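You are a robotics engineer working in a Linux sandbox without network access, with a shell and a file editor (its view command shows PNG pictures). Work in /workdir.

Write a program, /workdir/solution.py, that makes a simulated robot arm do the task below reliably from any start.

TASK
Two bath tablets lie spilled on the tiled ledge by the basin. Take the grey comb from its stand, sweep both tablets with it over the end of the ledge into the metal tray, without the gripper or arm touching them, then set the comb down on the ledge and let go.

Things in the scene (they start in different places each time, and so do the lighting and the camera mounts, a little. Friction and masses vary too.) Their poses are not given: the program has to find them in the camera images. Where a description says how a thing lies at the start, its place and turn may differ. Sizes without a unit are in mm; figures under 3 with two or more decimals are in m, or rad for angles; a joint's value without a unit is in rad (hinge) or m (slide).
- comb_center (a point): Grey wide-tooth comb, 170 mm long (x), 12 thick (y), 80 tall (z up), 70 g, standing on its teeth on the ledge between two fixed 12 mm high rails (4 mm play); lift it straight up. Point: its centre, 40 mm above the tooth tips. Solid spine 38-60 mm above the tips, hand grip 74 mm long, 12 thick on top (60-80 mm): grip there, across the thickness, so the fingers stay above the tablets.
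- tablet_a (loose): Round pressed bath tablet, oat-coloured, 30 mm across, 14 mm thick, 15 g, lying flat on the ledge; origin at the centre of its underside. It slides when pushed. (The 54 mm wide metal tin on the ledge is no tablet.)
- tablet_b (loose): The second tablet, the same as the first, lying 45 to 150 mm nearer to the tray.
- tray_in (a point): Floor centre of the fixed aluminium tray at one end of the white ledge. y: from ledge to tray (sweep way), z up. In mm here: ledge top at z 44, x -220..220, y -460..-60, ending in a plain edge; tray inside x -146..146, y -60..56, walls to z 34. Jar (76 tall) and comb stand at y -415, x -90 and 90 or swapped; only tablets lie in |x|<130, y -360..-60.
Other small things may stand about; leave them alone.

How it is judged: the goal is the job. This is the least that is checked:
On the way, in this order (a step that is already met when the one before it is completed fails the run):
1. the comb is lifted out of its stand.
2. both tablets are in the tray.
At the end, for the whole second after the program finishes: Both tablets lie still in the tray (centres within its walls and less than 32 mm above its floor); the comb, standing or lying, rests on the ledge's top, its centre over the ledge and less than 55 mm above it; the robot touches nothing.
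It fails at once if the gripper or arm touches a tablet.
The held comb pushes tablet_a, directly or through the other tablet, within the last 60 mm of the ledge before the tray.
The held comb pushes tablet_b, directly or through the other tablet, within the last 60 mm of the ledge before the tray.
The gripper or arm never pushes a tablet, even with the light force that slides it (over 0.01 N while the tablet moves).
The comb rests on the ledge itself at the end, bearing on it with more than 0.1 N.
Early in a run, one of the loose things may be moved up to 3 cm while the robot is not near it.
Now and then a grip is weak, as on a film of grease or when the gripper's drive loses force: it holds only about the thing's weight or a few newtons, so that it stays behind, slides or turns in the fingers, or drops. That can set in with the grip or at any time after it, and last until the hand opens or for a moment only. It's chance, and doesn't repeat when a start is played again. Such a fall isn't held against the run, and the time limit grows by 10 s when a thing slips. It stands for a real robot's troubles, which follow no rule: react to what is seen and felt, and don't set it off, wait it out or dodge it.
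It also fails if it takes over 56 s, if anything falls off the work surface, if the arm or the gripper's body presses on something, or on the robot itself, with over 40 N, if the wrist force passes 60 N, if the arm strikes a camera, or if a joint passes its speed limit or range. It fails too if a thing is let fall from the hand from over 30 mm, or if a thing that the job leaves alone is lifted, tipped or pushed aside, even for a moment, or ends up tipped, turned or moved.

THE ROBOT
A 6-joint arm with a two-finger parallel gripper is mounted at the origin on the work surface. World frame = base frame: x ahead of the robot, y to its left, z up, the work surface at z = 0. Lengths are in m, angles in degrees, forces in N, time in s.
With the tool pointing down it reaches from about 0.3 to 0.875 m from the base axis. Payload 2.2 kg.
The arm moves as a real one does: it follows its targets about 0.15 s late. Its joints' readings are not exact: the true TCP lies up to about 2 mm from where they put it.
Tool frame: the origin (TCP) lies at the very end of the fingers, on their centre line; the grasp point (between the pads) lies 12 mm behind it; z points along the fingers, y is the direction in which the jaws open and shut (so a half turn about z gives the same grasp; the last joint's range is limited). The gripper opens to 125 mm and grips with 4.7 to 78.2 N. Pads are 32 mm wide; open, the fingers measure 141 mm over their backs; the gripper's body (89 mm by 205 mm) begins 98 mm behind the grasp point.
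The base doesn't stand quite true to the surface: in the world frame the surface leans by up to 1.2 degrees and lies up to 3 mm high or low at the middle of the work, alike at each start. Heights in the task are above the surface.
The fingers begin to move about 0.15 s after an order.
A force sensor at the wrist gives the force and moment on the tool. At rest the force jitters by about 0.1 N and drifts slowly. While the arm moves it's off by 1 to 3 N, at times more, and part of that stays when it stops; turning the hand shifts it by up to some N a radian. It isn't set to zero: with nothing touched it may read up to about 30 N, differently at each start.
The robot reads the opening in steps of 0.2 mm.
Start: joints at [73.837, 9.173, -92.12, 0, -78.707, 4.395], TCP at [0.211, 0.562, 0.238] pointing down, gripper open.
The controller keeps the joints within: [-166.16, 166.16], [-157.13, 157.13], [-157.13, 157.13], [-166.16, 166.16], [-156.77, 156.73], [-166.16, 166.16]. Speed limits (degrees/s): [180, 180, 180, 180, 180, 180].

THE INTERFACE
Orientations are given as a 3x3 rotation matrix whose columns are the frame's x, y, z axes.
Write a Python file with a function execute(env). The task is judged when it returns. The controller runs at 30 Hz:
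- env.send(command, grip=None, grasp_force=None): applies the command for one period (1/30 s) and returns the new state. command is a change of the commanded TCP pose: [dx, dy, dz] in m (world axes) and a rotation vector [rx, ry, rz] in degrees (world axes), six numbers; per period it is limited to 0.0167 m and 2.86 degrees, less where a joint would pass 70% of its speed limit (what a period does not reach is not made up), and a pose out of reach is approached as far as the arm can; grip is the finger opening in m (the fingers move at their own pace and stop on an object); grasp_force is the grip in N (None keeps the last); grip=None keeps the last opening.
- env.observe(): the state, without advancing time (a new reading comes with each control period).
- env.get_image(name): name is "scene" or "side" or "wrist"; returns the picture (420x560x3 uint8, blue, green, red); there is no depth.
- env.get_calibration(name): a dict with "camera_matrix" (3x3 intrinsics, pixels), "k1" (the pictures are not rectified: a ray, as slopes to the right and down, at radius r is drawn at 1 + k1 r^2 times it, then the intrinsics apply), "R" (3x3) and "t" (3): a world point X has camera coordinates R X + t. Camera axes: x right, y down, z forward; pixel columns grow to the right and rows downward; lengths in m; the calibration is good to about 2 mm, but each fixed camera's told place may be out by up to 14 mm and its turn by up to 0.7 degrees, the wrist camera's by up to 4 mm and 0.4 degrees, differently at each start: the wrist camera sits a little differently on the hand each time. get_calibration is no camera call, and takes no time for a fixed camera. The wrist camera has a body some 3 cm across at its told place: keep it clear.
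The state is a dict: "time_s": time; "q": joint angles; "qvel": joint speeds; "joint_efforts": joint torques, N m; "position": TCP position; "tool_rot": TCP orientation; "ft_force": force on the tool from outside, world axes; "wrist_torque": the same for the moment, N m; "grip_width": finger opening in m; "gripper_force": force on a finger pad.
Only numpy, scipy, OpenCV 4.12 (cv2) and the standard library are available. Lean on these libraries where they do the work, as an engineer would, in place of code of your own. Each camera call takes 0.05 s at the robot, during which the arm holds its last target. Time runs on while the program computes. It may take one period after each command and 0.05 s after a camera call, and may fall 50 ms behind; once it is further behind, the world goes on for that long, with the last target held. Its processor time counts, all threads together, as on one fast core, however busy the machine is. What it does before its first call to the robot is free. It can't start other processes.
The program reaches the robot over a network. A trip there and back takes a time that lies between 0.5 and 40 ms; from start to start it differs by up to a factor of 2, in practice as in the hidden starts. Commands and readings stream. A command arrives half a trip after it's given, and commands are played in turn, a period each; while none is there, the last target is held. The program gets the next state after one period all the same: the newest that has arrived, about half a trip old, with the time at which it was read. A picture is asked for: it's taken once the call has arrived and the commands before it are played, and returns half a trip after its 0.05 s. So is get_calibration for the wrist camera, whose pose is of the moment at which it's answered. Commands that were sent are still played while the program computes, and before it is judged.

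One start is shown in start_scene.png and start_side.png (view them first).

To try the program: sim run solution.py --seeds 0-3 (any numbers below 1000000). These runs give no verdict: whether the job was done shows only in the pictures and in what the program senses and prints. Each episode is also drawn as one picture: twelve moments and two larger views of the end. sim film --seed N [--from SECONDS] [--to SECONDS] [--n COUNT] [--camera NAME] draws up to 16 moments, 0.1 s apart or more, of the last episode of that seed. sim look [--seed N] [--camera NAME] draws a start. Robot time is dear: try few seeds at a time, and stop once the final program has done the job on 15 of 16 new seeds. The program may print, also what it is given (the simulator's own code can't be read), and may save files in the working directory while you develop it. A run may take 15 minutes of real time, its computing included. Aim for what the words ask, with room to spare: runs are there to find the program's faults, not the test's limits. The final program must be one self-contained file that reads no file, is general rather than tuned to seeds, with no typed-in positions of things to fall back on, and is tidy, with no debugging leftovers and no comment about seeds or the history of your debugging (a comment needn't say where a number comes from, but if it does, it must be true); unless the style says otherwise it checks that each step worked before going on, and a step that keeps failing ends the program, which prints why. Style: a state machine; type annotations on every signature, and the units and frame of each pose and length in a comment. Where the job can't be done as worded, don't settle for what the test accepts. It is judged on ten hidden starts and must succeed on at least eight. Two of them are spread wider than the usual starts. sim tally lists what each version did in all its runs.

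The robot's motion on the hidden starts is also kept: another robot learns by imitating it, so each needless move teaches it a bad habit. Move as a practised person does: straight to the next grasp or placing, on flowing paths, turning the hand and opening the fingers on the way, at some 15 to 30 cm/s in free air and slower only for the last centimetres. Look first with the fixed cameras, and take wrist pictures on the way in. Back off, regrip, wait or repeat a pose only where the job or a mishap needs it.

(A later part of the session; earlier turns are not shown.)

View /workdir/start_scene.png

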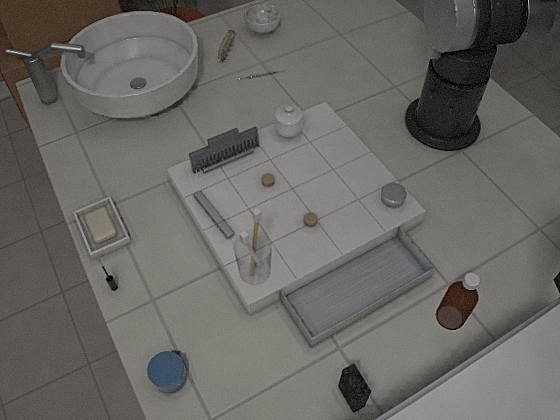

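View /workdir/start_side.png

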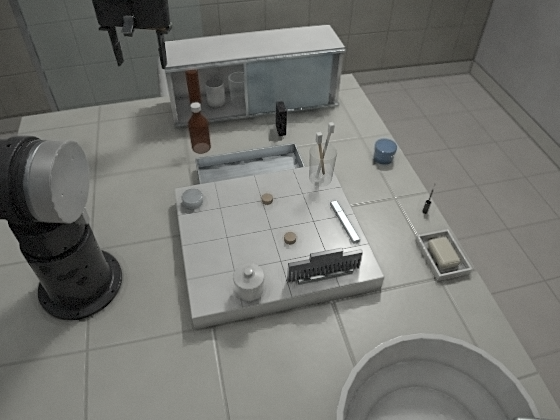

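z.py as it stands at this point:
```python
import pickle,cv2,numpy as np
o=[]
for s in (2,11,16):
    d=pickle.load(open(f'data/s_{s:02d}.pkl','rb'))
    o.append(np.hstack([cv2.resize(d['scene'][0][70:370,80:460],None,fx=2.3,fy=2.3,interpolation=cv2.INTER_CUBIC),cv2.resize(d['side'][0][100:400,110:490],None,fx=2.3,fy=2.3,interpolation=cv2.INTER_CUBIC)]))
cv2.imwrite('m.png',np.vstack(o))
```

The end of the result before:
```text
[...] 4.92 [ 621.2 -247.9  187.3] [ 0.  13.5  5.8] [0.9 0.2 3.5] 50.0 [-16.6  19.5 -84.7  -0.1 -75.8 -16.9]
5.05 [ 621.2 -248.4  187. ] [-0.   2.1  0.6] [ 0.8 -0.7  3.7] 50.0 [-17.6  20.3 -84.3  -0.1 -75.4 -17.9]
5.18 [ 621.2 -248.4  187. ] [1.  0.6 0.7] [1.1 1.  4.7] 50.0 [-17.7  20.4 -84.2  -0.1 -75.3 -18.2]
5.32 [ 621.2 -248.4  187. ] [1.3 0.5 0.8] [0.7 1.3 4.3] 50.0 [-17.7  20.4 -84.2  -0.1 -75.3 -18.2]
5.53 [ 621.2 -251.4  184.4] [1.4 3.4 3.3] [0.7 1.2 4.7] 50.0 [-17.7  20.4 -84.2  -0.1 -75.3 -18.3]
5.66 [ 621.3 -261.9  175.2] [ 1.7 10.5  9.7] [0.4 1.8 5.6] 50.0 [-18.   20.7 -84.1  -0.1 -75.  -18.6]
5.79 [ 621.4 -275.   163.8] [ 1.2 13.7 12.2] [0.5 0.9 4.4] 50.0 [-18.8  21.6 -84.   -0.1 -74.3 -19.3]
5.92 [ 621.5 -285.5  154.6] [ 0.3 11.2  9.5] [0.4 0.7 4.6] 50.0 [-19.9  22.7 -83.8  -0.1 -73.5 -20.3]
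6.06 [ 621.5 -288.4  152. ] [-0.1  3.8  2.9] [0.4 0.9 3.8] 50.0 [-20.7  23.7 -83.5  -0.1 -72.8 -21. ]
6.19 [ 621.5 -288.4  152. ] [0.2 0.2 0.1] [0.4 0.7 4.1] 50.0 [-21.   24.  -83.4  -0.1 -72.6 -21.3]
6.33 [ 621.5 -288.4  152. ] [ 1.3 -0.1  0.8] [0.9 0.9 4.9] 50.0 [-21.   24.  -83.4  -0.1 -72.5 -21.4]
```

```bash
cd /workdir; ls; cat > solution.py <<'E'
"""Sweep two bath tablets off a tiled ledge into a tray with a comb.

Units: metres, radians, seconds and newtons, unless a comment says pixels.
A pose is a 4x4 matrix that maps a thing's own frame into the frame named.

Frames:
  world  the robot's base.
  ledge  origin over the tray's centre, level with the ledge's top; y is the
         sweep way, z is up.
  comb   origin amid the tooth tips; x along it, y across it, z to the grip.
  tool   origin at the fingers' end; y is the jaw axis, z along the fingers.

Each camera is located against the ledge's grout lines, so that its mounting
error drops out. The wrist camera, corrected against the fingers that it sees,
ties the ledge to the world. The state machine is the class Job.
"""
from __future__ import annotations

import itertools
from collections import deque
from dataclasses import dataclass, replace
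from enum import Enum, auto
from typing import Any, Sequence

import cv2
import numpy as np
from numpy.typing import ArrayLike
from scipy.optimize import least_squares
from scipy.spatial.transform import Rotation

Array = np.ndarray
inv = np.linalg.inv
norm = np.linalg.norm
cv2.setNumThreads(1)

# The ledge and the tray (m, ledge frame).
LEDGE_HEIGHT = 0.046  # rough height of its top over the work surface
LEDGE_HALF_X, LEDGE_BACK, LEDGE_EDGE = 0.220, -0.460, -0.060
LEDGE_MID = np.array([0.0, (LEDGE_BACK + LEDGE_EDGE) / 2, 0.0])
TILE_X, TILE_Y = 0.110, 0.100  # the top is four tiles by four
LANE_HALF_X, LANE_BACK = 0.130, -0.360  # the part that holds only tablets
STAND_X, STAND_Y = 0.090, -0.415  # the stand is at +x or -x, the jar opposite
TRAY_HALF_X, TRAY_END, TRAY_FLOOR, TRAY_RIM = 0.146, 0.056, -0.044, -0.010

# The comb (m, comb frame) and a tablet (m).
COMB_HALF_X, COMB_HALF_Y, COMB_TOP = 0.085, 0.006, 0.080
GRIP_HALF_X, SPINE_TOP = 0.037, 0.060
TABLET_RADIUS, TABLET_HEIGHT = 0.015, 0.014

# The hand (m, tool frame).
PAD_HALF_X, FINGER_THICKNESS, FINGER_LENGTH = 0.016, 0.014, 0.110
BODY_HALF_X, BODY_HALF_Y, BODY_END = 0.050, 0.105, 0.220
BODY_SLOPE = 0.24  # wrist rays that slope down more than this meet the body

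# Motion. Heights are those of the comb's lowest corner (m, ledge frame).
LIFT_HEIGHT, TURN_HEIGHT, SWEEP_HEIGHT = 0.045, 0.100, 0.0055
FAST, BRISK, SLOW, CREEP = 0.27, 0.15, 0.09, 0.012  # m/s
TURN_SPEED = 1.1  # rad/s
PERIOD, EXPOSURE = 1 / 30, 0.05  # s
GRIP_FORCE, BUMP_FORCE, TOUCH_FORCE = 22.0, 14.0, 2.5  # N
MAX_RECOVERIES, MAX_SWEEPS = 4, 3


class Mishap(Exception):
    """Something went wrong that letting go and gripping anew can mend."""


class Failure(Exception):
    """The job cannot go on."""


# ------------------------------------------------------------------ geometry

def pose(position: ArrayLike = (0, 0, 0), turn: ArrayLike = (0, 0, 0)) -> Array:
    """Pose, or stack of poses, from positions (m) and rotation vectors (rad)."""
    rotation = Rotation.from_rotvec(turn).as_matrix()
    matrix = np.tile(np.eye(4), rotation.shape[:-2] + (1, 1))
    matrix[..., :3, :3] = rotation
    matrix[..., :3, 3] = position
    return matrix


def apply(frame: Array, points: Array) -> Array:
    """Map points (m) through a pose, or through each of a stack of poses."""
    shift = frame[:3, 3] if frame.ndim == 2 else frame[:, None, :3, 3]
    return points @ np.swapaxes(frame[..., :3, :3], -1, -2) + shift


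def unit(vectors: Array) -> Array:
    return vectors / np.maximum(norm(vectors, axis=-1, keepdims=True), 1e-12)


def lattice(*axes: ArrayLike) -> Array:
    """All combinations of the given values, one to a row."""
    return np.stack(np.meshgrid(*axes), -1).reshape(-1, len(axes)).astype(float)


def span(reach: float, step: float) -> Array:
    """Values from -reach to reach, zero among them."""
    count = round(reach / step)
    return np.arange(-count, count + 1) * step


def along(corners: ArrayLike, spacing: float) -> tuple[Array, Array]:
    """Points (m, the corners' frame) along a polyline, and its direction at each."""
    points, directions = [], []
    for a, b in itertools.pairwise(np.asarray(corners, float)):
        count = max(round(norm(b - a) / spacing), 1)
        points += [a + (i + 0.5) / count * (b - a) for i in range(count)]
        directions += [unit(b - a)] * count
    return np.array(points), np.array(directions)


def join(*lines: tuple[Array, Array]) -> tuple[Array, Array]:
    points, directions = zip(*lines)
    return np.vstack(points), np.vstack(directions)


# Line models as (points in m, directions): GROUT and RIM in the ledge frame,
# OUTLINE in the comb frame.
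GROUT = join(
    *(along([(x, LEDGE_BACK, 0), (x, LEDGE_EDGE, 0)], 0.0125)
      for x in span(TILE_X, TILE_X)),
    *(along([(-LEDGE_HALF_X, y, 0), (LEDGE_HALF_X, y, 0)], 0.0125)
      for y in LEDGE_MID[1] + span(TILE_Y, TILE_Y)))
RIM = along([(-TRAY_HALF_X, LEDGE_EDGE, TRAY_RIM), (-TRAY_HALF_X, TRAY_END, TRAY_RIM),
             (TRAY_HALF_X, TRAY_END, TRAY_RIM), (TRAY_HALF_X, LEDGE_EDGE, TRAY_RIM)], 0.01)
OUTLINE = along([(-COMB_HALF_X, 0, 0), (-COMB_HALF_X, 0, SPINE_TOP),
                 (-GRIP_HALF_X, 0, SPINE_TOP), (-GRIP_HALF_X, 0, COMB_TOP),
                 (GRIP_HALF_X, 0, COMB_TOP), (GRIP_HALF_X, 0, SPINE_TOP),
                 (COMB_HALF_X, 0, SPINE_TOP), (COMB_HALF_X, 0, 0)], 0.009)
# Points of the comb (m, comb frame).
COMB_CORNERS = lattice((-COMB_HALF_X, COMB_HALF_X), (-COMB_HALF_Y, COMB_HALF_Y), (0, SPINE_TOP))
COMB_CENTRE = np.array([0, 0, COMB_TOP / 2])
# Pure turns: a tool that points down, a comb that lies with its teeth to +y,
# and a half turn about z, which leaves both the comb and the hand as they are.
DOWN = pose(turn=(np.pi, 0, 0))
LYING = pose(turn=(np.pi / 2, 0, 0))
HALF_TURN = pose(turn=(0, 0, np.pi))


def at_height(comb: Array, height: float) -> Array:
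    """The comb's pose (ledge frame) shifted to put its lowest corner at height (m)."""
    return pose((0, 0, height - apply(comb, COMB_CORNERS)[:, 2].min())) @ comb


def comb_shift(a: Array, b: Array) -> float:
    """The furthest (m) that a corner lies apart in two comb poses of one frame."""
    return float(norm(apply(a, COMB_CORNERS) - apply(b, COMB_CORNERS), axis=1).max())


# -------------------------------------------------------------------- vision

@dataclass
class View:
    """A picture and its camera. The frame of `camera` is "the view's frame"."""

    image: Array
    shade: Array  # log brightness; NaN where the hand is in the way
    matrix: Array  # intrinsics (pixels)
    k1: float
    camera: Array  # the camera's pose

    def project(self, points: Array) -> Array:
        """Pixels of points (m, the view's frame)."""
        local = apply(inv(self.camera), points)
        slope = local[..., :2] / np.maximum(local[..., 2:], 1e-3)
        radius2 = np.minimum(slope[..., :1] ** 2 + slope[..., 1:] ** 2, 2.0)
        return slope * (1 + self.k1 * radius2) * np.diag(self.matrix)[:2] + self.matrix[:2, 2]

    def trace(self, frame: Array, points: Array, directions: Array) -> tuple[Array, Array]:
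        """Pixels and unit normals of a line model at a pose (the view's frame)."""
        pixels = self.project(apply(frame, points))
        ahead = self.project(apply(frame, points + 0.001 * directions))
        return pixels, unit(ahead - pixels)[..., ::-1] * (-1, 1)

    def within(self, frame: Array) -> View:
        """The same view in another frame, whose pose is given in the present one."""
        return replace(self, camera=inv(frame) @ self.camera)

    def without_hand(self, tool: Array, width: float) -> View:
        """Blank out the hand, at pose `tool` (the view's frame) and open by width (m)."""
        hidden = np.zeros(self.shade.shape, np.uint8)
        finger = lattice((-PAD_HALF_X - 0.003, PAD_HALF_X + 0.003),
                         (width / 2 - 0.001, width / 2 + FINGER_THICKNESS),
                         (0.002, -FINGER_LENGTH))
        boxes = [finger, finger * (1, -1, 1)]
        if norm((self.camera - tool)[:3, 3]) < 2 * BODY_END:
            hidden[round(self.matrix[1, 2] + BODY_SLOPE * self.matrix[1, 1]):] = 1
        else:
            boxes.append(lattice((-BODY_HALF_X, BODY_HALF_X), (-BODY_HALF_Y, BODY_HALF_Y),
                                 (-FINGER_LENGTH, -BODY_END)))
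        for box in boxes:
            corners = self.project(apply(tool, box)).round().astype(np.int32)
            cv2.fillConvexPoly(hidden, cv2.convexHull(corners), 1)
        return replace(self, shade=np.where(hidden, np.float32("nan"), self.shade))


def make_view(image: Array, calibration: dict[str, Any], camera: Array) -> View:
    grey = cv2.cvtColor(image, cv2.COLOR_BGR2GRAY).astype(np.float32)
    shade = np.log(cv2.GaussianBlur(grey, (0, 0), 0.7) + 5)
    return View(image, shade, np.asarray(calibration["camera_matrix"]), calibration["k1"], camera)


def told_pose(calibration: dict[str, Any]) -> Array:
    """A camera's pose (world frame) as its calibration tells it."""
    matrix = pose(calibration["t"])
    matrix[:3, :3] = calibration["R"]
    return inv(matrix)


def sample(image: Array, pixels: Array, outside: float = np.nan) -> Array:
    flat = pixels.reshape(len(pixels), -1, 2).astype(np.float32)
    values = cv2.remap(image, flat, None, cv2.INTER_LINEAR, borderValue=(outside,) * 3)
    return values.reshape(pixels.shape[:-1] + image.shape[2:])


def top_view(view: View, image: Array, xs: Array, ys: Array, z: float) -> Array:
    """The image laid on the plane at height z; rows are ys (m, the view's frame)."""
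    return sample(image, view.project(lattice(xs, ys, z)).reshape(len(ys), len(xs), 2), 0.0)


def contrast(shade: Array, pixels: Array, normals: Array, gap: float) -> Array:
    """The rise in shade across each pixel, from gap pixels behind to gap ahead."""
    return np.nan_to_num(sample(shade, pixels + gap * normals)
                         - sample(shade, pixels - gap * normals))


def thin_lines(view: View) -> Array:
    """An image that is positive on thin dark lines and zero on average."""
    shade = np.nan_to_num(view.shade)
    lines = np.minimum(cv2.morphologyEx(shade, cv2.MORPH_BLACKHAT, np.ones((5, 5))), 0.08)
    return lines - cv2.blur(lines, (11, 11))


def search_grout(view: View) -> Array:
    """A rough ledge pose (world frame), perhaps a tile or a half turn out."""
    cell = 0.004  # m
    xs, ys = np.arange(0.0, 1.1, cell), np.arange(-0.55, 0.55, cell)  # the work area (m, world)
    top = cv2.GaussianBlur(top_view(view, thin_lines(view), xs, ys, LEDGE_HEIGHT), (0, 0), 0.8)
    nx, ny = round(TILE_X / cell), round(TILE_Y / cell)
    scores, poses = [], []
    for degrees in np.arange(-90, 90, 1.5):
        warp = cv2.getRotationMatrix2D((len(xs) / 2, len(ys) / 2), degrees, 1)
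        turned = cv2.warpAffine(top, warp, (len(xs), len(ys)))
        votes = np.zeros_like(turned)
        for axis, pitch, size in ((1, nx, (1, 4 * ny + 1)), (0, ny, (4 * nx + 1, 1))):
            line = np.sqrt(np.maximum(cv2.blur(turned, size, borderType=cv2.BORDER_CONSTANT), 0))
            votes += line + np.roll(line, pitch, axis) + np.roll(line, -pitch, axis)
        _, score, _, place = cv2.minMaxLoc(votes)
        x, y = cv2.invertAffineTransform(warp) @ (*place, 1) * cell + (xs[0], ys[0])
        scores.append(score)
        poses.append(pose((x, y, LEDGE_HEIGHT), (0, 0, np.radians(degrees))))
    return poses[np.argmax(scores)] @ pose(-LEDGE_MID)


def slide_grout(view: View, guess: Array, reach: float) -> Array:
    """The ledge's pose (the view's frame), slid by up to reach (m) onto the grout."""
    shifts = lattice(span(reach, 0.002), span(reach, 0.002), 0)
    pixels = view.project(apply(guess, GROUT[0][::2] + shifts[:, None]))
    votes = sample(cv2.GaussianBlur(thin_lines(view), (0, 0), 1.5), pixels, 0.0).sum(1)
    return guess @ pose(shifts[np.argmax(votes)])


def fit_grout(view: View, guess: Array, tilt_slack: float) -> tuple[Array, int]:
    """Refine the ledge's pose (the view's frame); also count the points that agree.

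    tilt_slack (rad) is how far the guess's lean is thought to be out.
    """
    slack = np.array([0.02, 0.02, 0.01, tilt_slack, tilt_slack, 0.05])  # m and rad

    def moved(x: Array) -> Array:
        return guess @ pose(LEDGE_MID + (x * slack)[:3], (x * slack)[3:]) @ pose(-LEDGE_MID)

    def misses(x: Array) -> Array:
        return ((view.project(apply(moved(x), GROUT[0])) - found) * normals).sum(1)[seen]

    def residuals(x: Array) -> Array:
        miss = misses(x)
        return np.r_[2.5 * miss / np.hypot(1, 3 * miss / reach), x]

    change = np.zeros(6)
    for reach in (6, 3):  # pixels
        pixels, normals = view.trace(moved(change), *GROUT)
        strip = lattice(span(2, 1), span(reach + 3, 1))
        tangents = normals[:, ::-1] * (1, -1)
        patch = sample(view.shade, pixels[:, None] + strip @ np.stack([tangents, normals], 1))
        profile = patch.reshape(len(pixels), -1, 5).mean(2)
        depth = np.nan_to_num(np.minimum(profile[:, :-6], profile[:, 6:]) - profile[:, 3:-3])
        deepest = depth.argmax(1)
        a, b, c = np.take_along_axis(np.nan_to_num(profile), deepest[:, None] + (2, 3, 4), 1).T
        offset = deepest - reach + np.clip((a - c) / np.maximum(2 * (a + c) - 4 * b, 1e-6), -1, 1)
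        found, seen = pixels + normals * offset[:, None], depth.max(1) > 0.025
        change = least_squares(residuals, change, max_nfev=10, ftol=1e-3).x
    return moved(change), int((abs(misses(change)) < 0.8).sum())


def find_ledge(views: Sequence[View]) -> tuple[Array, Array]:
    """The ledge's pose (world frame) as each of the two fixed cameras has it."""
    options: list[list[tuple[int, Array]]] = []
    for view in views:
        rough = search_grout(view)
        options.append([])
        for shift in lattice(span(TILE_X, TILE_X), span(TILE_Y, TILE_Y), 0):
            fitted, support = fit_grout(view, rough @ pose(shift), 0.012)
            for ledge in (fitted, fitted @ pose(2 * LEDGE_MID) @ HALF_TURN):
                pixels, normals = view.trace(ledge, *RIM)
                rim = np.max([abs(contrast(view.shade, pixels + k * normals, normals, 1))
                              for k in span(2, 1)], 0)
                options[-1].append((support + int((rim > 0.08).sum()), ledge))
    best, best_support = None, len(GROUT[0])
    for (support_a, a), (support_b, b) in itertools.product(*options):
        agree = norm((a - b)[:2, 3]) < 0.055 and a[:3, 0] @ b[:3, 0] > 0.99
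        if agree and support_a + support_b > best_support:
            best, best_support = (a, b), support_a + support_b
    if best is None:
        raise Failure("the fixed cameras do not show the ledge")
    return best


def find_fingers(view: View, width: float) -> Array:
    """Where a wrist view (tool frame) shows the tool: a pose, off by the mount's error."""
    y, x = width / 2, PAD_HALF_X  # m, tool frame
    pads = join(along([(x - 0.002, y, 0), (0.002 - x, y, 0)], 0.003),
                along([(0.002 - x, -y, 0), (x - 0.002, -y, 0)], 0.003),
                along([(x, y + 0.007, 0), (x, y + 0.001, 0)], 0.0015),
                along([(x, -y - 0.001, 0), (x, -y - 0.007, 0)], 0.0015))
    brightness = np.exp(view.shade)
    shift = np.zeros(3)  # m, tool frame
    for reach, step in ((0.006, 0.001), (0.001, 0.00025)):
        shifts = shift + lattice(span(reach, step), span(reach, step), span(0.002, 0.001))
        pixels, normals = view.trace(pose(shifts, 0 * shifts), *pads)
        shift = shifts[np.argmax(contrast(brightness, pixels, normals, 1).sum(1))]
    return pose(shift)


def comb_match(views: Sequence[View], poses: Array, gap: float = 1.0) -> Array:
    """How well (0 to 1) each comb pose (the views' frame) explains the pictures.

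    Edges count within about gap pixels. The comb is darker than what lies
    behind it, except against a shadow, so the opposite contrast counts less.
    """
    points, directions = OUTLINE
    outward = np.cross(directions, (0, 1, 0))
    total = np.zeros(len(poses))
    for view in views:
        eye = (inv(poses) @ view.camera[:, 3])[:, None, :3]  # m, comb frame
        side = np.sign(eye[..., 1:2])
        near = side * (0, COMB_HALF_Y, 0)
        rim_seen = ((eye - points) * outward).sum(-1, keepdims=True) > 0
        pixels, normals = view.trace(poses, points + np.where(rim_seen, -near, near), directions)
        outer = np.tanh(contrast(view.shade, pixels, normals * side, gap) / 0.25)
        total += 0.7 * np.maximum(outer, -0.5 * outer / gap).mean(1)
        if gap <= 1:
            inner = contrast(view.shade, view.project(apply(poses, points + near)), normals, gap)
            total += 0.3 * np.tanh(abs(inner) / 0.12).mean(1)
    return total / len(views)


def fit_comb(views: Sequence[View], guesses: Array, steps: ArrayLike,
             gap: float = 1.0, tries: int = 1) -> tuple[Array, float]:
    """The comb's pose (the views' frame) and its match, refined from the best guesses.

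    steps gives the first search step along and about each comb axis (m, rad);
    zero holds that axis. gap (pixels) should suit the spacing of the guesses.
    """
    moves = lattice(*((0, -step, step) if step else 0 for step in steps))
    rough = np.concatenate([comb_match(views, part, gap)
                            for part in np.array_split(guesses, len(guesses) // 500 + 1)])
    best, best_match = guesses[0], -1.0
    for comb in guesses[np.argsort(-rough)[:tries]]:
        scale = 1.0
        for _ in range(12):
            poses = comb @ pose(scale * moves[:, :3], scale * moves[:, 3:])
            match = comb_match(views, poses)
            comb = poses[match.argmax()]
            if match.argmax() == 0:
                scale /= 2
            if scale < 0.2:
                break
        if match.max() > best_match:
            best, best_match = comb, float(match.max())
    return best, best_match


def standing_poses(xs: ArrayLike, ys: ArrayLike, yaws: ArrayLike) -> Array:
    """Poses on the plane z = 0 for all the given places (m) and turns (rad)."""
    rows = lattice(xs, ys, 0, 0, 0, yaws)
    return pose(rows[:, :3], rows[:, 3:])


# Search steps for fit_comb (m and rad, comb frame).
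STANDING_STEPS = (0.002, 0.0015, 0, 0, 0, 0.015)
HELD_STEPS = (0.002, 0, 0.002, 0, 0.025, 0)
LYING_STEPS = (0.003, 0.002, 0.003, 0.06, 0.04, 0.03)
COMB_SEEN = 0.25  # the least match that counts as the comb


def find_comb_in_stand(views: Sequence[View]) -> tuple[Array, float]:
    """The comb's pose (ledge frame) on either side of the ledge, and its match."""
    xs = np.r_[span(0.02, 0.005) - STAND_X, span(0.02, 0.005) + STAND_X]
    guesses = standing_poses(xs, STAND_Y + span(0.015, 0.003), span(0.36, 0.04))
    return fit_comb(views, guesses, STANDING_STEPS, tries=4)


def find_fallen_comb(views: Sequence[View], near: Array) -> tuple[Array, float]:
    """The comb's pose (ledge frame), standing or lying about a point (m), and its match."""
    xs, ys = near[0] + span(0.096, 0.008), near[1] + span(0.112, 0.008)
    standing = standing_poses(xs, ys, span(0.9, 0.1))
    lying = standing_poses(xs, ys, span(np.pi, 0.14)) @ at_height(LYING @ pose(-COMB_CENTRE), 0)
    fits = [fit_comb(views, standing, STANDING_STEPS, gap=3, tries=6),
            fit_comb(views, lying, LYING_STEPS, gap=4, tries=3)]
    return fits[int(fits[1][1] > fits[0][1])]


def find_tablets(views: Sequence[View], half_x: float, y_range: tuple[float, float],
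                 floor: float) -> Array:
    """Centres (x, y) of up to two tablets on a level patch (all in m, ledge frame)."""
    cell, margin = 0.002, 0.02  # m
    xs = span(half_x + margin, cell)
    ys = np.arange(y_range[0] - margin, y_range[1] + margin, cell)
    inside = (abs(xs) < half_x) & ((ys > y_range[0]) & (ys < y_range[1]))[:, None]
    core = cv2.getStructuringElement(cv2.MORPH_ELLIPSE, (9, 9))  # wider than a toothbrush
    votes = []
    for view in views:
        top = top_view(view, view.image, xs, ys, floor + TABLET_HEIGHT / 2).astype(np.float32)
        top = cv2.GaussianBlur(top, (0, 0), 1.0) + 5
        warmth = np.log(top[..., 2] / top[..., 0])
        warmth = cv2.morphologyEx(warmth - np.median(warmth), cv2.MORPH_OPEN, core)
        votes.append(cv2.GaussianBlur(warmth, (0, 0), 3.0) * inside)
    strongest = np.max(votes, 0)
    centres = []
    for _ in range(2):
        _, strength, _, place = cv2.minMaxLoc(strongest)
        if strength > 0.13:
            centres.append((xs[place[0]], ys[place[1]]))
            cv2.circle(strongest, place, round(1.5 * TABLET_RADIUS / cell), 0, -1)
    return np.reshape(centres, (-1, 2))


# --------------------------------------------------------------------- robot

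def to_axes(tool: Array) -> Array:
    """A tool pose (world frame) as position (m) and yaw, pitch, roll from down (rad)."""
    return np.r_[tool[:3, 3], Rotation.from_matrix((tool @ DOWN)[:3, :3]).as_euler("ZYX")]


def from_axes(axes: Array) -> Array:
    return pose(axes[:3], Rotation.from_euler("ZYX", axes[3:]).as_rotvec()) @ DOWN


class Arm:
    """Streams a smoothed path and watches the wrist force and the grip.

    An aim point runs along straight lines; the command is its moving average,
    so that moves given one after another flow into each other.
    """

    WINDOW = np.hanning(13)[1:-1] / np.hanning(13).sum()

    def __init__(self, env: Any) -> None:
        self.env = env
        self.state = env.observe()
        self.sent = self.tool  # the commanded tool pose (world frame)
        self.aims = deque([to_axes(self.sent)] * len(self.WINDOW), len(self.WINDOW))
        self.forces = deque([self.force], 20)
        self.opening: float | None = None  # the ordered opening (m)
        self.held_width: float | None = None  # the opening (m) to watch while holding
        self.guarded = True

    @property
    def tool(self) -> Array:
        """The measured tool pose (world frame)."""
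        matrix = pose(self.state["position"])
        matrix[:3, :3] = self.state["tool_rot"]
        return matrix

    @property
    def force(self) -> Array:
        """The wrist force (N, world axes), not zeroed."""
        return np.asarray(self.state["ft_force"])

    @property
    def width(self) -> float:
        """The measured opening (m)."""
        return float(self.state["grip_width"])

    def tick(self, aim: Array) -> None:
        """Run one control period toward an aim, given as by to_axes."""
        self.aims.append(aim)
        goal = from_axes(self.WINDOW @ np.array(self.aims))
        turn = Rotation.from_matrix(goal[:3, :3] @ self.sent[:3, :3].T).as_rotvec(degrees=True)
        self.state = self.env.send(np.r_[(goal - self.sent)[:3, 3], turn], self.opening, GRIP_FORCE)
        self.sent = goal
        self.forces.append(self.force)
        if self.guarded and norm(self.force - self.forces[0]) > BUMP_FORCE:
            self.stop_at(self.tool)
            raise Mishap("the hand met resistance")
        if self.held_width is not None and (abs(self.width - self.held_width) > 0.002
                                            or self.state["gripper_force"] < GRIP_FORCE / 3):
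            self.stop_at(self.sent)
            raise Mishap("the grip gave way")

    def move(self, goal: Array, speed: float) -> None:
        """Lead the aim to a tool pose (world frame) at speed (m/s); the arm trails it."""
        start, end = self.aims[-1], to_axes(goal)
        duration = max(norm((end - start)[:3]) / speed, norm((end - start)[3:]) / TURN_SPEED)
        for aim in np.linspace(start, end, max(round(duration / PERIOD), 1) + 1)[1:]:
            self.tick(aim)

    def coast(self, duration: float) -> None:
        """Keep the aim for a time (s) while the arm and the fingers catch up."""
        for _ in range(round(duration / PERIOD)):
            self.tick(self.aims[-1])

    def stop_at(self, tool: Array) -> None:
        """Drop the rest of the path and hold a tool pose (world frame) close by."""
        self.aims.extend([to_axes(tool)] * len(self.WINDOW))
        self.forces.clear()

    def touch_down(self, depth: float) -> None:
        """Creep down by at most depth (m), until something bears on the hand."""
        free = np.median(np.array([*self.forces, self.force])[-8:, 2])
        for _ in range(round(depth / CREEP / PERIOD)):
            self.tick(self.aims[-1] - (0, 0, CREEP * PERIOD, 0, 0, 0))
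            if self.force[2] - free > TOUCH_FORCE:
                break
        self.stop_at(pose((0, 0, (self.tool - self.sent)[2, 3])) @ self.sent)

    def close(self) -> None:
        """Shut the fingers and wait until they have stopped."""
        self.opening = 0.0
        widths = deque([self.width], 3)
        for _ in range(round(1.0 / PERIOD)):
            self.tick(self.aims[-1])
            widths.append(self.width)
            if np.ptp(widths) < 0.0005 and self.state["gripper_force"] > GRIP_FORCE / 2:
                break


class Cameras:
    """Takes pictures and keeps what is known of the cameras' true places."""

    FIXED = ("scene", "side")

    def __init__(self, env: Any, arm: Arm) -> None:
        self.env, self.arm = env, arm
        self.calibration = {name: env.get_calibration(name) for name in (*self.FIXED, "wrist")}
        # Camera poses: the wrist's in the tool frame; the fixed ones' in the
        # world frame until Job.look has put them in the ledge frame.
        self.mount = {name: told_pose(told) for name, told in self.calibration.items()}
        self.mount["wrist"] = inv(arm.tool) @ self.mount["wrist"]

    def take(self, name: str) -> tuple[View, Array]:
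        """A view in the frame of its mount, and the tool's pose (world frame) just then."""
        arm = self.arm
        arm.state = self.env.observe()
        before, asked = to_axes(arm.tool), arm.state["time_s"]
        image = self.env.get_image(name)
        arm.state = self.env.observe()
        share = 1 - EXPOSURE / max(arm.state["time_s"] - asked, EXPOSURE)
        tool = from_axes(before + share * (to_axes(arm.tool) - before))
        return make_view(image, self.calibration[name], self.mount[name]), tool


# ------------------------------------------------------------- state machine

@dataclass(frozen=True)
class Grip:
    """A way to hold the comb."""

    tool: Array  # the tool's pose (comb frame)
    width: float  # of the comb between the pads (m)
    opening: float  # of the fingers on the way in (m)
    rest: Array  # the comb's attitude when set down (ledge frame)
    sweep: Array  # the comb's attitude when sweeping (ledge frame)
    x_limit: float  # how far (m) from the lane's middle comb and hand still fit in it


# A standing comb is held across its thickness. One that has fallen flat is held
# by the ends of its grip and pushes with its tooth tips, well ahead of the fingers.
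UPRIGHT = Grip(pose((0, 0, 0.056)) @ DOWN, 2 * COMB_HALF_Y, 0.060, np.eye(4), np.eye(4), 0.035)
FLAT = Grip(pose((0, -0.003, 0.079)) @ inv(LYING) @ pose(turn=(0, 0, np.pi / 2)) @ DOWN,
            2 * GRIP_HALF_X, 0.094, LYING, pose(turn=(1.3, 0, 0)), 0.015)


class State(Enum):
    LOOK = auto()
    REACH = auto()
    DESCEND = auto()
    GRASP = auto()
    LIFT = auto()
    CARRY = auto()
    SWEEP = auto()
    CHECK_TRAY = auto()
    PUT_AWAY = auto()
    WITHDRAW = auto()
    LET_GO = auto()
    FIND_COMB = auto()
    DONE = auto()


class Job:
    """The state machine: each state is a method that returns the next state."""

    def __init__(self, env: Any) -> None:
        self.arm = Arm(env)
        self.cameras = Cameras(env, self.arm)
        self.ledge = np.eye(4)  # the ledge's pose (world frame)
        self.comb = np.eye(4)  # where the comb rests, or can be set down (ledge frame)
        self.hold = np.eye(4)  # the held comb's pose (tool frame)
        self.grip = UPRIGHT
        self.tablets = np.empty((0, 2))  # those on the ledge (x, y in m, ledge frame)
        self.first_views: list[View] = []  # fixed views (ledge frame) with no hand in them
        self.sweeps = 0
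        self.swept = False

    def run(self) -> None:
        state, recoveries = State.LOOK, 0
        while state is not State.DONE:
            try:
                state = getattr(self, state.name.lower())()
            except Mishap as mishap:
                print(f"{state.name}: {mishap}")
                recoveries += 1
                if recoveries > MAX_RECOVERIES:
                    self.let_go()
                    raise Failure(f"gave up after {MAX_RECOVERIES} recoveries") from mishap
                state = State.LET_GO

    # Helpers

    def fixed_views(self) -> list[View]:
        """Fresh views (ledge frame) from the fixed cameras."""
        shots = [self.cameras.take(name) for name in Cameras.FIXED]
        return [view.without_hand(inv(self.ledge) @ tool, self.arm.width) for view, tool in shots]

    def place_ledge(self, view: View, tool: Array, first: bool = False) -> View:
        """Update the ledge's pose from a wrist shot; return the view in the ledge frame."""
        view = view.within(inv(tool)).without_hand(tool, self.arm.width)
        guess = slide_grout(view, self.ledge, 0.03 if first else 0.008)
        ledge, support = fit_grout(view, guess, 0.02 if first else 0.0001)
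        if support >= 35:
            self.ledge = ledge
        elif first:
            raise Failure("the wrist camera does not show the ledge")
        return view.within(self.ledge)

    def wrist_view(self) -> View:
        """A fresh view (ledge frame) from the wrist camera."""
        return self.place_ledge(*self.cameras.take("wrist"))

    def grasp_pose(self, above: float = 0.0) -> Array:
        """The tool's pose (world frame) for gripping the comb, raised by above (m)."""
        tool = self.ledge @ pose((0, 0, above)) @ self.comb @ self.grip.tool
        return tool if tool[0, 0] > 0 else tool @ HALF_TURN

    def move_comb(self, comb: Array, height: float, speed: float) -> None:
        """Bring the held comb over a pose (ledge frame) at a height (m) and speed (m/s)."""
        self.arm.move(self.ledge @ at_height(comb, height) @ inv(self.hold), speed)

    def rise_to(self, height: float) -> None:
        """Raise the fingers straight up to a height (m, ledge frame)."""
        tool = inv(self.ledge) @ self.arm.sent
        tool[2, 3] = max(tool[2, 3], height)
        self.arm.move(self.ledge @ tool, BRISK)

    def measure_hold(self, names: Sequence[str], reach: float) -> tuple[Array, float]:
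        """The comb's pose (tool frame), sought within reach (m) of the hold, and its match."""
        shots = [self.cameras.take(name) for name in names]
        views = [view.within(inv(self.ledge) @ tool).without_hand(np.eye(4), self.arm.width)
                 for view, tool in shots]
        rows = lattice(span(reach, 0.006), 0, span(reach, 0.003), 0, span(20 * reach, 0.06), 0)
        return fit_comb(views, self.hold @ pose(rows[:, :3], rows[:, 3:]), HELD_STEPS)

    def check_hold(self) -> None:
        """Glance at the comb in the hand; only in doubt, stop for a proper look."""
        for names, pause in ((("scene",), 0.0), (Cameras.FIXED, 0.4)):
            self.arm.coast(pause)
            hold, match = self.measure_hold(names, 0.009)
            if match > COMB_SEEN and comb_shift(hold, self.hold) < 0.005:
                return
        raise Mishap("the comb has shifted in the fingers")

    def set_down(self) -> None:
        """Lower the held comb onto the ledge at self.comb and open the hand."""
        arm = self.arm
        self.move_comb(self.comb, 0.003, SLOW)
        arm.held_width = None
        arm.coast(0.2)
        arm.touch_down(0.010)
        self.comb = at_height(self.comb, 0.0)
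        arm.opening = self.grip.width + 0.006
        arm.coast(0.25)
        arm.opening = self.grip.opening
        arm.coast(0.25)

    def see_tablets(self, views: Sequence[View]) -> Array:
        """Centres (x, y in m, ledge frame) of the tablets on the ledge."""
        return find_tablets(views, LANE_HALF_X, (LANE_BACK - TABLET_RADIUS, LEDGE_EDGE), 0.0)

    def see_standing_comb(self, views: Sequence[View]) -> tuple[Array, float]:
        """The standing comb's pose (ledge frame) close to self.comb, and its match."""
        nearby = standing_poses(span(0.005, 0.005), span(0.008, 0.002), span(0.06, 0.03))
        return fit_comb(views, self.comb @ nearby, STANDING_STEPS)

    # States

    def look(self) -> State:
        """Find the ledge, the comb and the tablets with the fixed cameras."""
        views = [self.cameras.take(name)[0] for name in Cameras.FIXED]
        ledges = np.array(find_ledge(views))
        self.first_views = [view.within(ledge) for view, ledge in zip(views, ledges)]
        for name, view in zip(Cameras.FIXED, self.first_views):
            self.cameras.mount[name] = view.camera
        self.ledge = pose((*ledges[:, :2, 3].mean(0), LEDGE_HEIGHT),
                          Rotation.from_matrix(ledges[:, :3, :3]).mean().as_rotvec())
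        self.comb, match = find_comb_in_stand(self.first_views)
        if match < COMB_SEEN:
            raise Failure("the comb is not to be seen in its stand")
        self.tablets = self.see_tablets(self.first_views)
        if len(self.tablets) == 0:
            raise Failure("no tablet is to be seen on the ledge")
        return State.REACH

    def reach(self) -> State:
        """Fly toward the comb, and measure ledge and comb with the wrist camera on the way."""
        arm = self.arm
        arm.opening = self.grip.opening
        outlook = self.grasp_pose(0.115)
        outlook[:2, 3] += 0.10 * unit((arm.tool - outlook)[:2, 3])
        midway = (to_axes(arm.tool) + to_axes(outlook)) / 2
        midway[:2] *= max(1.0, 0.40 / norm(midway[:2]))  # keep 0.4 m from the base axis
        arm.move(from_axes(midway), FAST)
        arm.move(outlook, FAST)
        view, tool = self.cameras.take("wrist")
        view = view.within(find_fingers(view, arm.width))
        self.cameras.mount["wrist"] = view.camera
        view = self.place_ledge(view, tool, first=True)
        self.comb, match = self.see_standing_comb([*self.first_views, view])
        if match < COMB_SEEN:
            raise Mishap("the comb is not where it was seen")
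        return State.DESCEND

    def descend(self) -> State:
        """Come down over the grip, with a last wrist picture to centre on it."""
        self.arm.move(self.grasp_pose(0.065), 0.2)
        self.arm.move(self.grasp_pose(0.020), SLOW)
        self.wrist_view()
        return State.GRASP

    def grasp(self) -> State:
        """Close on the grip, and see where the tablets lie by now."""
        arm = self.arm
        arm.move(self.grasp_pose(), 0.06)
        arm.coast(0.2)
        arm.opening = 0.0
        arm.coast(0.15)
        tablets = self.see_tablets(self.fixed_views())
        if len(tablets) >= len(self.tablets):
            self.tablets = tablets
        arm.close()
        self.hold = inv(arm.tool) @ self.ledge @ self.comb
        if abs(arm.width - self.grip.width) > 0.004:
            raise Mishap("the fingers did not close on the comb's grip")
        arm.held_width = arm.width
        return State.LIFT

    def lift(self) -> State:
        """Lift the comb straight up, unless it already stands right behind the tablets."""
        x, y = self.comb[:2, 3]
        ahead = self.tablets - (x, y)
        if (self.grip is UPRIGHT and y > LANE_BACK and abs(x) < UPRIGHT.x_limit + 0.005
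                and abs(self.comb[1, 0]) < 0.1
                and np.all((ahead[:, 1] > 0) & (abs(ahead[:, 0]) < 0.06))):
            self.move_comb(self.comb, SWEEP_HEIGHT, SLOW)
            return State.SWEEP
        self.move_comb(self.comb, LIFT_HEIGHT, 0.11)
        self.arm.coast(0.1)
        self.check_hold()
        return State.CARRY

    def carry(self) -> State:
        """Bring the comb down behind the rearmost tablet, square to the sweep way."""
        xs, ys = self.tablets.T
        x = np.clip((xs.min() + xs.max()) / 2, -self.grip.x_limit, self.grip.x_limit)
        touching = ys.min() - TABLET_RADIUS - COMB_HALF_Y  # the comb's y at first contact
        y = min(max(touching - 0.030, LANE_BACK), touching - 0.008)
        lifted, self.comb = self.comb, pose((x, y, 0)) @ self.grip.rest
        if self.grip is FLAT:
            self.move_comb(lifted, TURN_HEIGHT, BRISK)
            self.move_comb(pose((x, y, 0)) @ FLAT.sweep, TURN_HEIGHT, BRISK)
        elif lifted[1, 3] < LANE_BACK:  # come forward of the jar before crossing over
            self.move_comb(pose((0.75 * lifted[0, 3], min(y, LANE_BACK), 0)), LIFT_HEIGHT, BRISK)
        start = pose((x, y, 0)) @ self.grip.sweep
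        self.move_comb(start, 0.028, BRISK)
        self.move_comb(start, SWEEP_HEIGHT, 0.07)
        self.arm.coast(0.1)
        self.check_hold()
        return State.SWEEP

    def sweep(self) -> State:
        """Push along the ledge until the comb's face is flush with its edge."""
        x = np.clip(self.comb[0, 3], -self.grip.x_limit, self.grip.x_limit)
        end = LEDGE_EDGE - COMB_HALF_Y
        self.move_comb(pose((x, end - 0.06, 0)) @ self.grip.sweep, SWEEP_HEIGHT, 0.13)
        self.move_comb(pose((x, end, 0)) @ self.grip.sweep, SWEEP_HEIGHT, SLOW)
        self.arm.coast(0.35)
        self.sweeps += 1
        return State.CHECK_TRAY

    def check_tray(self) -> State:
        """See that the ledge is clear and the tablets have arrived; else sweep again."""
        scene, side = self.fixed_views()
        wrist = self.wrist_view()
        self.tablets = self.see_tablets([scene, side, wrist])
        if len(self.tablets) > 0:
            if self.sweeps >= MAX_SWEEPS:
                return State.PUT_AWAY
            self.comb = inv(self.ledge) @ self.arm.tool @ self.hold
            return State.LIFT
        # One tablet may cover the other, so seeing one is all that can be asked.
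        arrived = find_tablets([scene, wrist], TRAY_HALF_X, (LEDGE_EDGE, TRAY_END), TRAY_FLOOR)
        self.swept = len(arrived) > 0
        return State.PUT_AWAY

    def put_away(self) -> State:
        """Set the comb down far enough from the edge to stay on the ledge if it tips."""
        self.comb = pose((self.comb[0, 3], LEDGE_EDGE - 0.070, 0)) @ self.grip.rest
        self.move_comb(self.comb, SWEEP_HEIGHT, BRISK)
        self.set_down()
        return State.WITHDRAW

    def withdraw(self) -> State:
        """Take the hand off the comb and confirm the outcome."""
        self.rise_to(COMB_TOP + 0.045)
        self.arm.coast(0.4)
        views = self.fixed_views()
        comb, match = fit_comb(views, self.comb[None], LYING_STEPS)
        if match < COMB_SEEN:
            comb, match = find_fallen_comb(views, self.comb[:3, 3])
        if match < COMB_SEEN or apply(comb, COMB_CENTRE)[1] > LEDGE_EDGE:
            raise Failure("the comb is not to be seen on the ledge")
        if not self.swept:
            raise Failure("the tablets were not seen to reach the tray")
        return State.DONE

    def let_go(self) -> State:
        """After a mishap: set the comb down if it is still in the fingers, and open them."""
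        arm = self.arm
        arm.held_width, arm.guarded = None, False
        arm.coast(0.3)
        if arm.opening == 0.0 and arm.width > self.grip.width / 2:
            hold, match = self.measure_hold(Cameras.FIXED, 0.03)
            if match > COMB_SEEN:
                self.hold = hold
            x, y, z = (inv(self.ledge) @ arm.tool @ self.hold)[:3, 3]
            if y > LANE_BACK and z < TABLET_HEIGHT:  # mid-sweep: stay behind the tablets
                self.comb = pose((x, min(y - 0.005, LEDGE_EDGE - 0.06), 0)) @ self.grip.rest
            self.move_comb(self.comb, max(z, 0.003), SLOW)
            self.set_down()
        else:
            arm.opening = self.grip.opening
            arm.coast(0.5)
        arm.forces.clear()
        arm.guarded = True
        return State.FIND_COMB

    def find_comb(self) -> State:
        """Find the loose comb: first under the fingers, then anywhere round about."""
        views = self.fixed_views()
        self.tablets = self.see_tablets(views)
        hand = inv(self.ledge) @ self.arm.tool
        self.comb = pose((*hand[:2, 3], 0), (0, 0, to_axes(hand)[3]))
        comb, match = self.see_standing_comb(views)
        if match > COMB_SEEN:
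            self.comb, self.grip = comb, UPRIGHT
            return State.GRASP
        self.rise_to(0.16)
        self.arm.coast(0.5)
        views = [*self.fixed_views(), self.wrist_view()]
        self.tablets = self.see_tablets(views)
        self.comb, match = find_fallen_comb(views, hand[:3, 3])
        if match < COMB_SEEN:
            raise Failure("the comb fell and is not to be seen on the ledge")
        self.grip = UPRIGHT if self.comb[2, 2] > 0.7 else FLAT
        self.arm.opening = self.grip.opening
        return State.DESCEND


def execute(env: Any) -> None:
    try:
        Job(env).run()
    except Failure as failure:
        print(f"Stopped: {failure}.")
    else:
        print("Done: the tablets are in the tray and the comb is on the ledge.")
E
cat > t4.py <<'E'
from solution import *
import pickle,time
np.set_printoptions(precision=1,suppress=True,linewidth=200)
mv=lambda im,c: make_view(im,c,told_pose(c))
V={}
for s in range(20):
    d=pickle.load(open(f'data/s_{s:02d}.pkl','rb'))
    vs=[mv(*d[c]) for c in ('scene','side')]; t=time.time()
    Ls=find_ledge(vs); t1=time.time()
    vs=[v.within(L) for v,L in zip(vs,Ls)]
    C,q=find_comb_in_stand(vs); t2=time.time(); V[s]=vs,C
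    st=d['state'];T=pose(st['position']);T[:3,:3]=st['tool_rot']
    F=find_fingers(mv(*d['wrist']).within(T),st['grip_width'])
    print(s,C[:2,3]*1e3,'%.1f q %.2f t %.2f %.2f'%(np.degrees(C[1,0]),q,t1-t,t2-t1),[round(comb_match([v],C[None])[0],2).item() for v in vs],[(find_tablets(v,.13,(-.375,-.06),0).ravel()*1e3) for v in (vs[:1],vs[1:])],len(find_tablets(vs[:1],.146,(-.06,.056),-.044)),F[:3,3]*1e3)
for i,s in enumerate((5,12,16)):
    L,C,pics,log=pickle.load(open(f'w/{i:02d}.pkl','rb'))
    for p in pics[1:]:
        st=p[5];T=pose(st['position']);T[:3,:3]=st['tool_rot'];t=time.time()
        v=mv(p[2],p[3]).within(T);F=find_fingers(v,st['grip_width']); t1=time.time()
        v=v.within(F).within(inv(T)).without_hand(T,st['grip_width'])
        M,n=fit_grout(v,slide_grout(v,L,.03),.02); t2=time.time()
        vs,C=V[s]; nearby = standing_poses(span(0.005, 0.005), span(0.008, 0.002), span(0.06, 0.03))
        C2,q=fit_comb(vs+[v.within(M)],C@nearby,STANDING_STEPS);t3=time.time()
        C3,q3=fit_comb([v.within(M)],C@nearby,STANDING_STEPS)
        print(s,p[0],F[:3,3]*1e3,n,(M@C)[:3,3]*1e3,M[:2,2]*1e3,C2[:2,3]*1e3,C3[:2,3]*1e3,'%.2f %.2f'%(q,q3),np.diff([t,t1,t2,t3])*1e3)
E
OMP_NUM_THREADS=1 python3 t4.py
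```

```text
data
m.png
m_scene.png
m_side.png
mot.py
ortho.py
pics
probe.py
start_scene.png
start_side.png
t1.py
t2.py
t3.py
vis.py
w
z.py
0 [  90.2 -411.6] 3.7 q 0.66 t 0.34 0.08 [0.46, 0.86] [array([ -30., -177.,    2., -295.]), array([ -30., -177.,    4., -293.])] 0 [-3.3  0.5 -2. ]
1 [  90.9 -419.5] -0.7 q 0.83 t 0.36 0.09 [0.79, 0.86] [array([  -8., -299.,  -18., -187.]), array([  -8., -299.,  -18., -187.])] 0 [-2.8 -3.3 -1. ]
2 [  87.3 -414.4] -5.9 q 0.85 t 0.35 0.08 [0.79, 0.9] [array([  14., -289.,    0., -165.]), array([], dtype=float64)] 0 [-3.   0.5  0. ]
3 [  91.5 -419.9] -4.4 q 0.76 t 0.32 0.08 [0.64, 0.88] [array([  12., -271.,   38., -195.]), array([], dtype=float64)] 0 [-0.2 -0.2 -3. ]
4 [  93.9 -414.6] -4.0 q 0.82 t 0.34 0.08 [0.88, 0.76] [array([  34., -179.,   34., -303.]), array([  36., -175.,   34., -299.])] 0 [-0.2 -0.2  2. ]
5 [ -93.  -415.2] -6.3 q 0.81 t 0.33 0.08 [0.72, 0.89] [array([   0., -273.,  -18., -167.]), array([   0., -273.,  -18., -167.])] 0 [2.5 0.8 1. ]
6 [ -84.6 -413.5] -2.1 q 0.85 t 0.32 0.08 [0.88, 0.81] [array([ -24., -263.,  -30., -201.]), array([ -24., -263.,  -30., -201.])] 0 [-1.2  0.8 -4. ]
7 [  93.4 -414.4] 5.2 q 0.85 t 0.34 0.08 [0.83, 0.87] [array([ -28., -181.,   22., -277.]), array([ -28., -181.,   24., -275.])] 0 [-1.  -1.2 -2. ]
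8 [ -86.4 -416.8] -1.4 q 0.70 t 0.32 0.08 [0.72, 0.68] [array([   8., -277.]), array([   8., -275.,  -28., -191.])] 0 [-1.8 -1.5 -2. ]
9 [ -87.8 -410.9] 6.4 q 0.76 t 0.33 0.08 [0.73, 0.8] [array([  22., -161.,   16., -293.]), array([  18., -293.,   24., -159.])] 0 [-0.5  1.5 -2. ]
10 [  89.6 -409.8] 4.9 q 0.74 t 0.32 0.08 [0.72, 0.75] [array([  18., -305.,   28., -195.]), array([], dtype=float64)] 0 [-2.8 -3.   1. ]
11 [ -93.6 -410.6] -5.0 q 0.80 t 0.32 0.08 [0.91, 0.69] [array([   2., -265.,  -24., -183.]), array([ -24., -181.,    2., -263.])] 0 [-4.   1.2  1. ]
12 [  93.1 -411.1] -4.8 q 0.68 t 0.31 0.08 [0.74, 0.62] [array([  34., -293.,   36., -165.]), array([  36., -163.,   34., -295.])] 0 [ 0.5 -0.8 -4. ]
13 [  94.4 -409.7] -5.5 q 0.76 t 0.31 0.08 [0.69, 0.83] [array([ -30., -265.,   22., -161.]), array([  22., -163.,  -30., -267.])] 0 [-0.2  2.  -3. ]
14 [ -89.  -414.4] 2.9 q 0.73 t 0.32 0.08 [0.71, 0.75] [array([  12., -259.,   30., -185.]), array([  12., -257.,   32., -183.])] 0 [-2.5  0.5 -2. ]
15 [ -89.6 -418.8] -2.0 q 0.87 t 0.32 0.08 [0.92, 0.81] [array([ -22., -283.,   32., -187.]), array([ -22., -281.,   32., -187.])] 0 [-0.8 -4.2 -3. ]
16 [  85.6 -412.7] 5.1 q 0.70 t 0.31 0.08 [0.73, 0.67] [array([], dtype=float64), array([ -16., -181.,  -26., -287.])] 0 [-3.  -0.8 -3. ]
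17 [ -93.4 -416.8] 1.2 q 0.81 t 0.31 0.08 [0.73, 0.9] [array([   8., -311.,   -4., -181.]), array([  10., -309.,   -2., -183.])] 0 [ 1.8 -0.8 -3. ]
18 [ -85.4 -415. ] 1.2 q 0.82 t 0.31 0.08 [0.81, 0.84] [array([  14., -277.,   10., -171.]), array([  10., -171.,   14., -275.])] 0 [-2.8  0.5 -4. ]
19 [ -91.9 -413.7] 0.7 q 0.82 t 0.31 0.08 [0.85, 0.79] [array([ -34., -171.]), array([  -4., -273.,  -32., -171.])] 0 [-0.8 -2.5 -1. ]
5 moving [ 1.8 -0.5  0. ] 126 [462.5 -78.7  48.5] [-8.6 -7.5] [ -94.5 -415.4] [ -94.5 -415.4] 0.76 0.69 [ 5.9 22.5 11. ]
5 far [2.  0.8 1. ] 140 [462.5 -78.8  49.9] [-8.4 -5.5] [ -94.5 -415.4] [ -94.6 -415.7] 0.75 0.64 [ 5.6 18.3  9.9]
5 mid [2.5 0.8 1. ] 123 [462.5 -78.9  49.4] [-8.1 -6.2] [ -93.6 -415.8] [ -93.9 -423.9] 0.64 0.28 [ 5.5 15.8 10.5]
5 near [2.  0.8 1. ] 74 [463.1 -79.   49.2] [-8.5 -6.3] [ -94.1 -415.8] [ -94.8 -417.8] 0.68 0.48 [ 5.4 15.2  9.4]
12 moving [ 0.2 -1.  -3. ] 107 [ 586.4 -222.7   49.3] [-7.2 -7.6] [  93.6 -411.1] [  94.1 -411.2] 0.71 0.78 [ 4.9 14.1  9.3]
12 far [ 0.2 -1.  -3. ] 83 [ 586.9 -222.7   49.9] [-9.  -4.3] [  93.6 -410.8] [  94.1 -410.8] 0.71 0.79 [ 4.5 13.8  8.2]
12 mid [ 0.2 -1.  -3. ] 71 [ 587.1 -223.    49.5] [-8.1 -8.2] [  93.1 -411.1] [  93.6 -410.8] 0.61 0.48 [ 4.5 14.5  8.2]
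12 near [ 0.2 -1.  -3. ] 54 [ 587.4 -223.3   50.1] [-6.3 -6.4] [  93.  -411.5] [  93.1 -409. ] 0.62 0.42 [ 4.5 14.8 12.4]
16 moving [-3.5 -1.2 -1. ] 109 [ 612.2 -298.4   51.3] [-7.5 -3.8] [  85.5 -412. ] [  85.5 -411.6] 0.68 0.67 [ 4.8 14.7  8.4]
16 far [-3.5 -1.2 -1. ] 95 [ 612.7 -300.4   50.7] [-8.5 -4.5] [  85.5 -412.3] [  85.5 -412. ] 0.65 0.55 [ 5.1 14.1  8.3]
16 mid [-3.5 -1.2 -1. ] 83 [ 613.1 -300.3   50.5] [-4.6 -3.4] [  85.5 -412. ] [  85.5 -412. ] 0.60 0.41 [ 5.1 14.9  9.3]
16 near [-3.3 -1.  -2. ] 64 [ 613.3 -300.1   49.6] [-4.  -3.2] [  86.  -412.3] [  87.2 -413.3] 0.59 0.39 [ 5.1 15.6 11.7]
```

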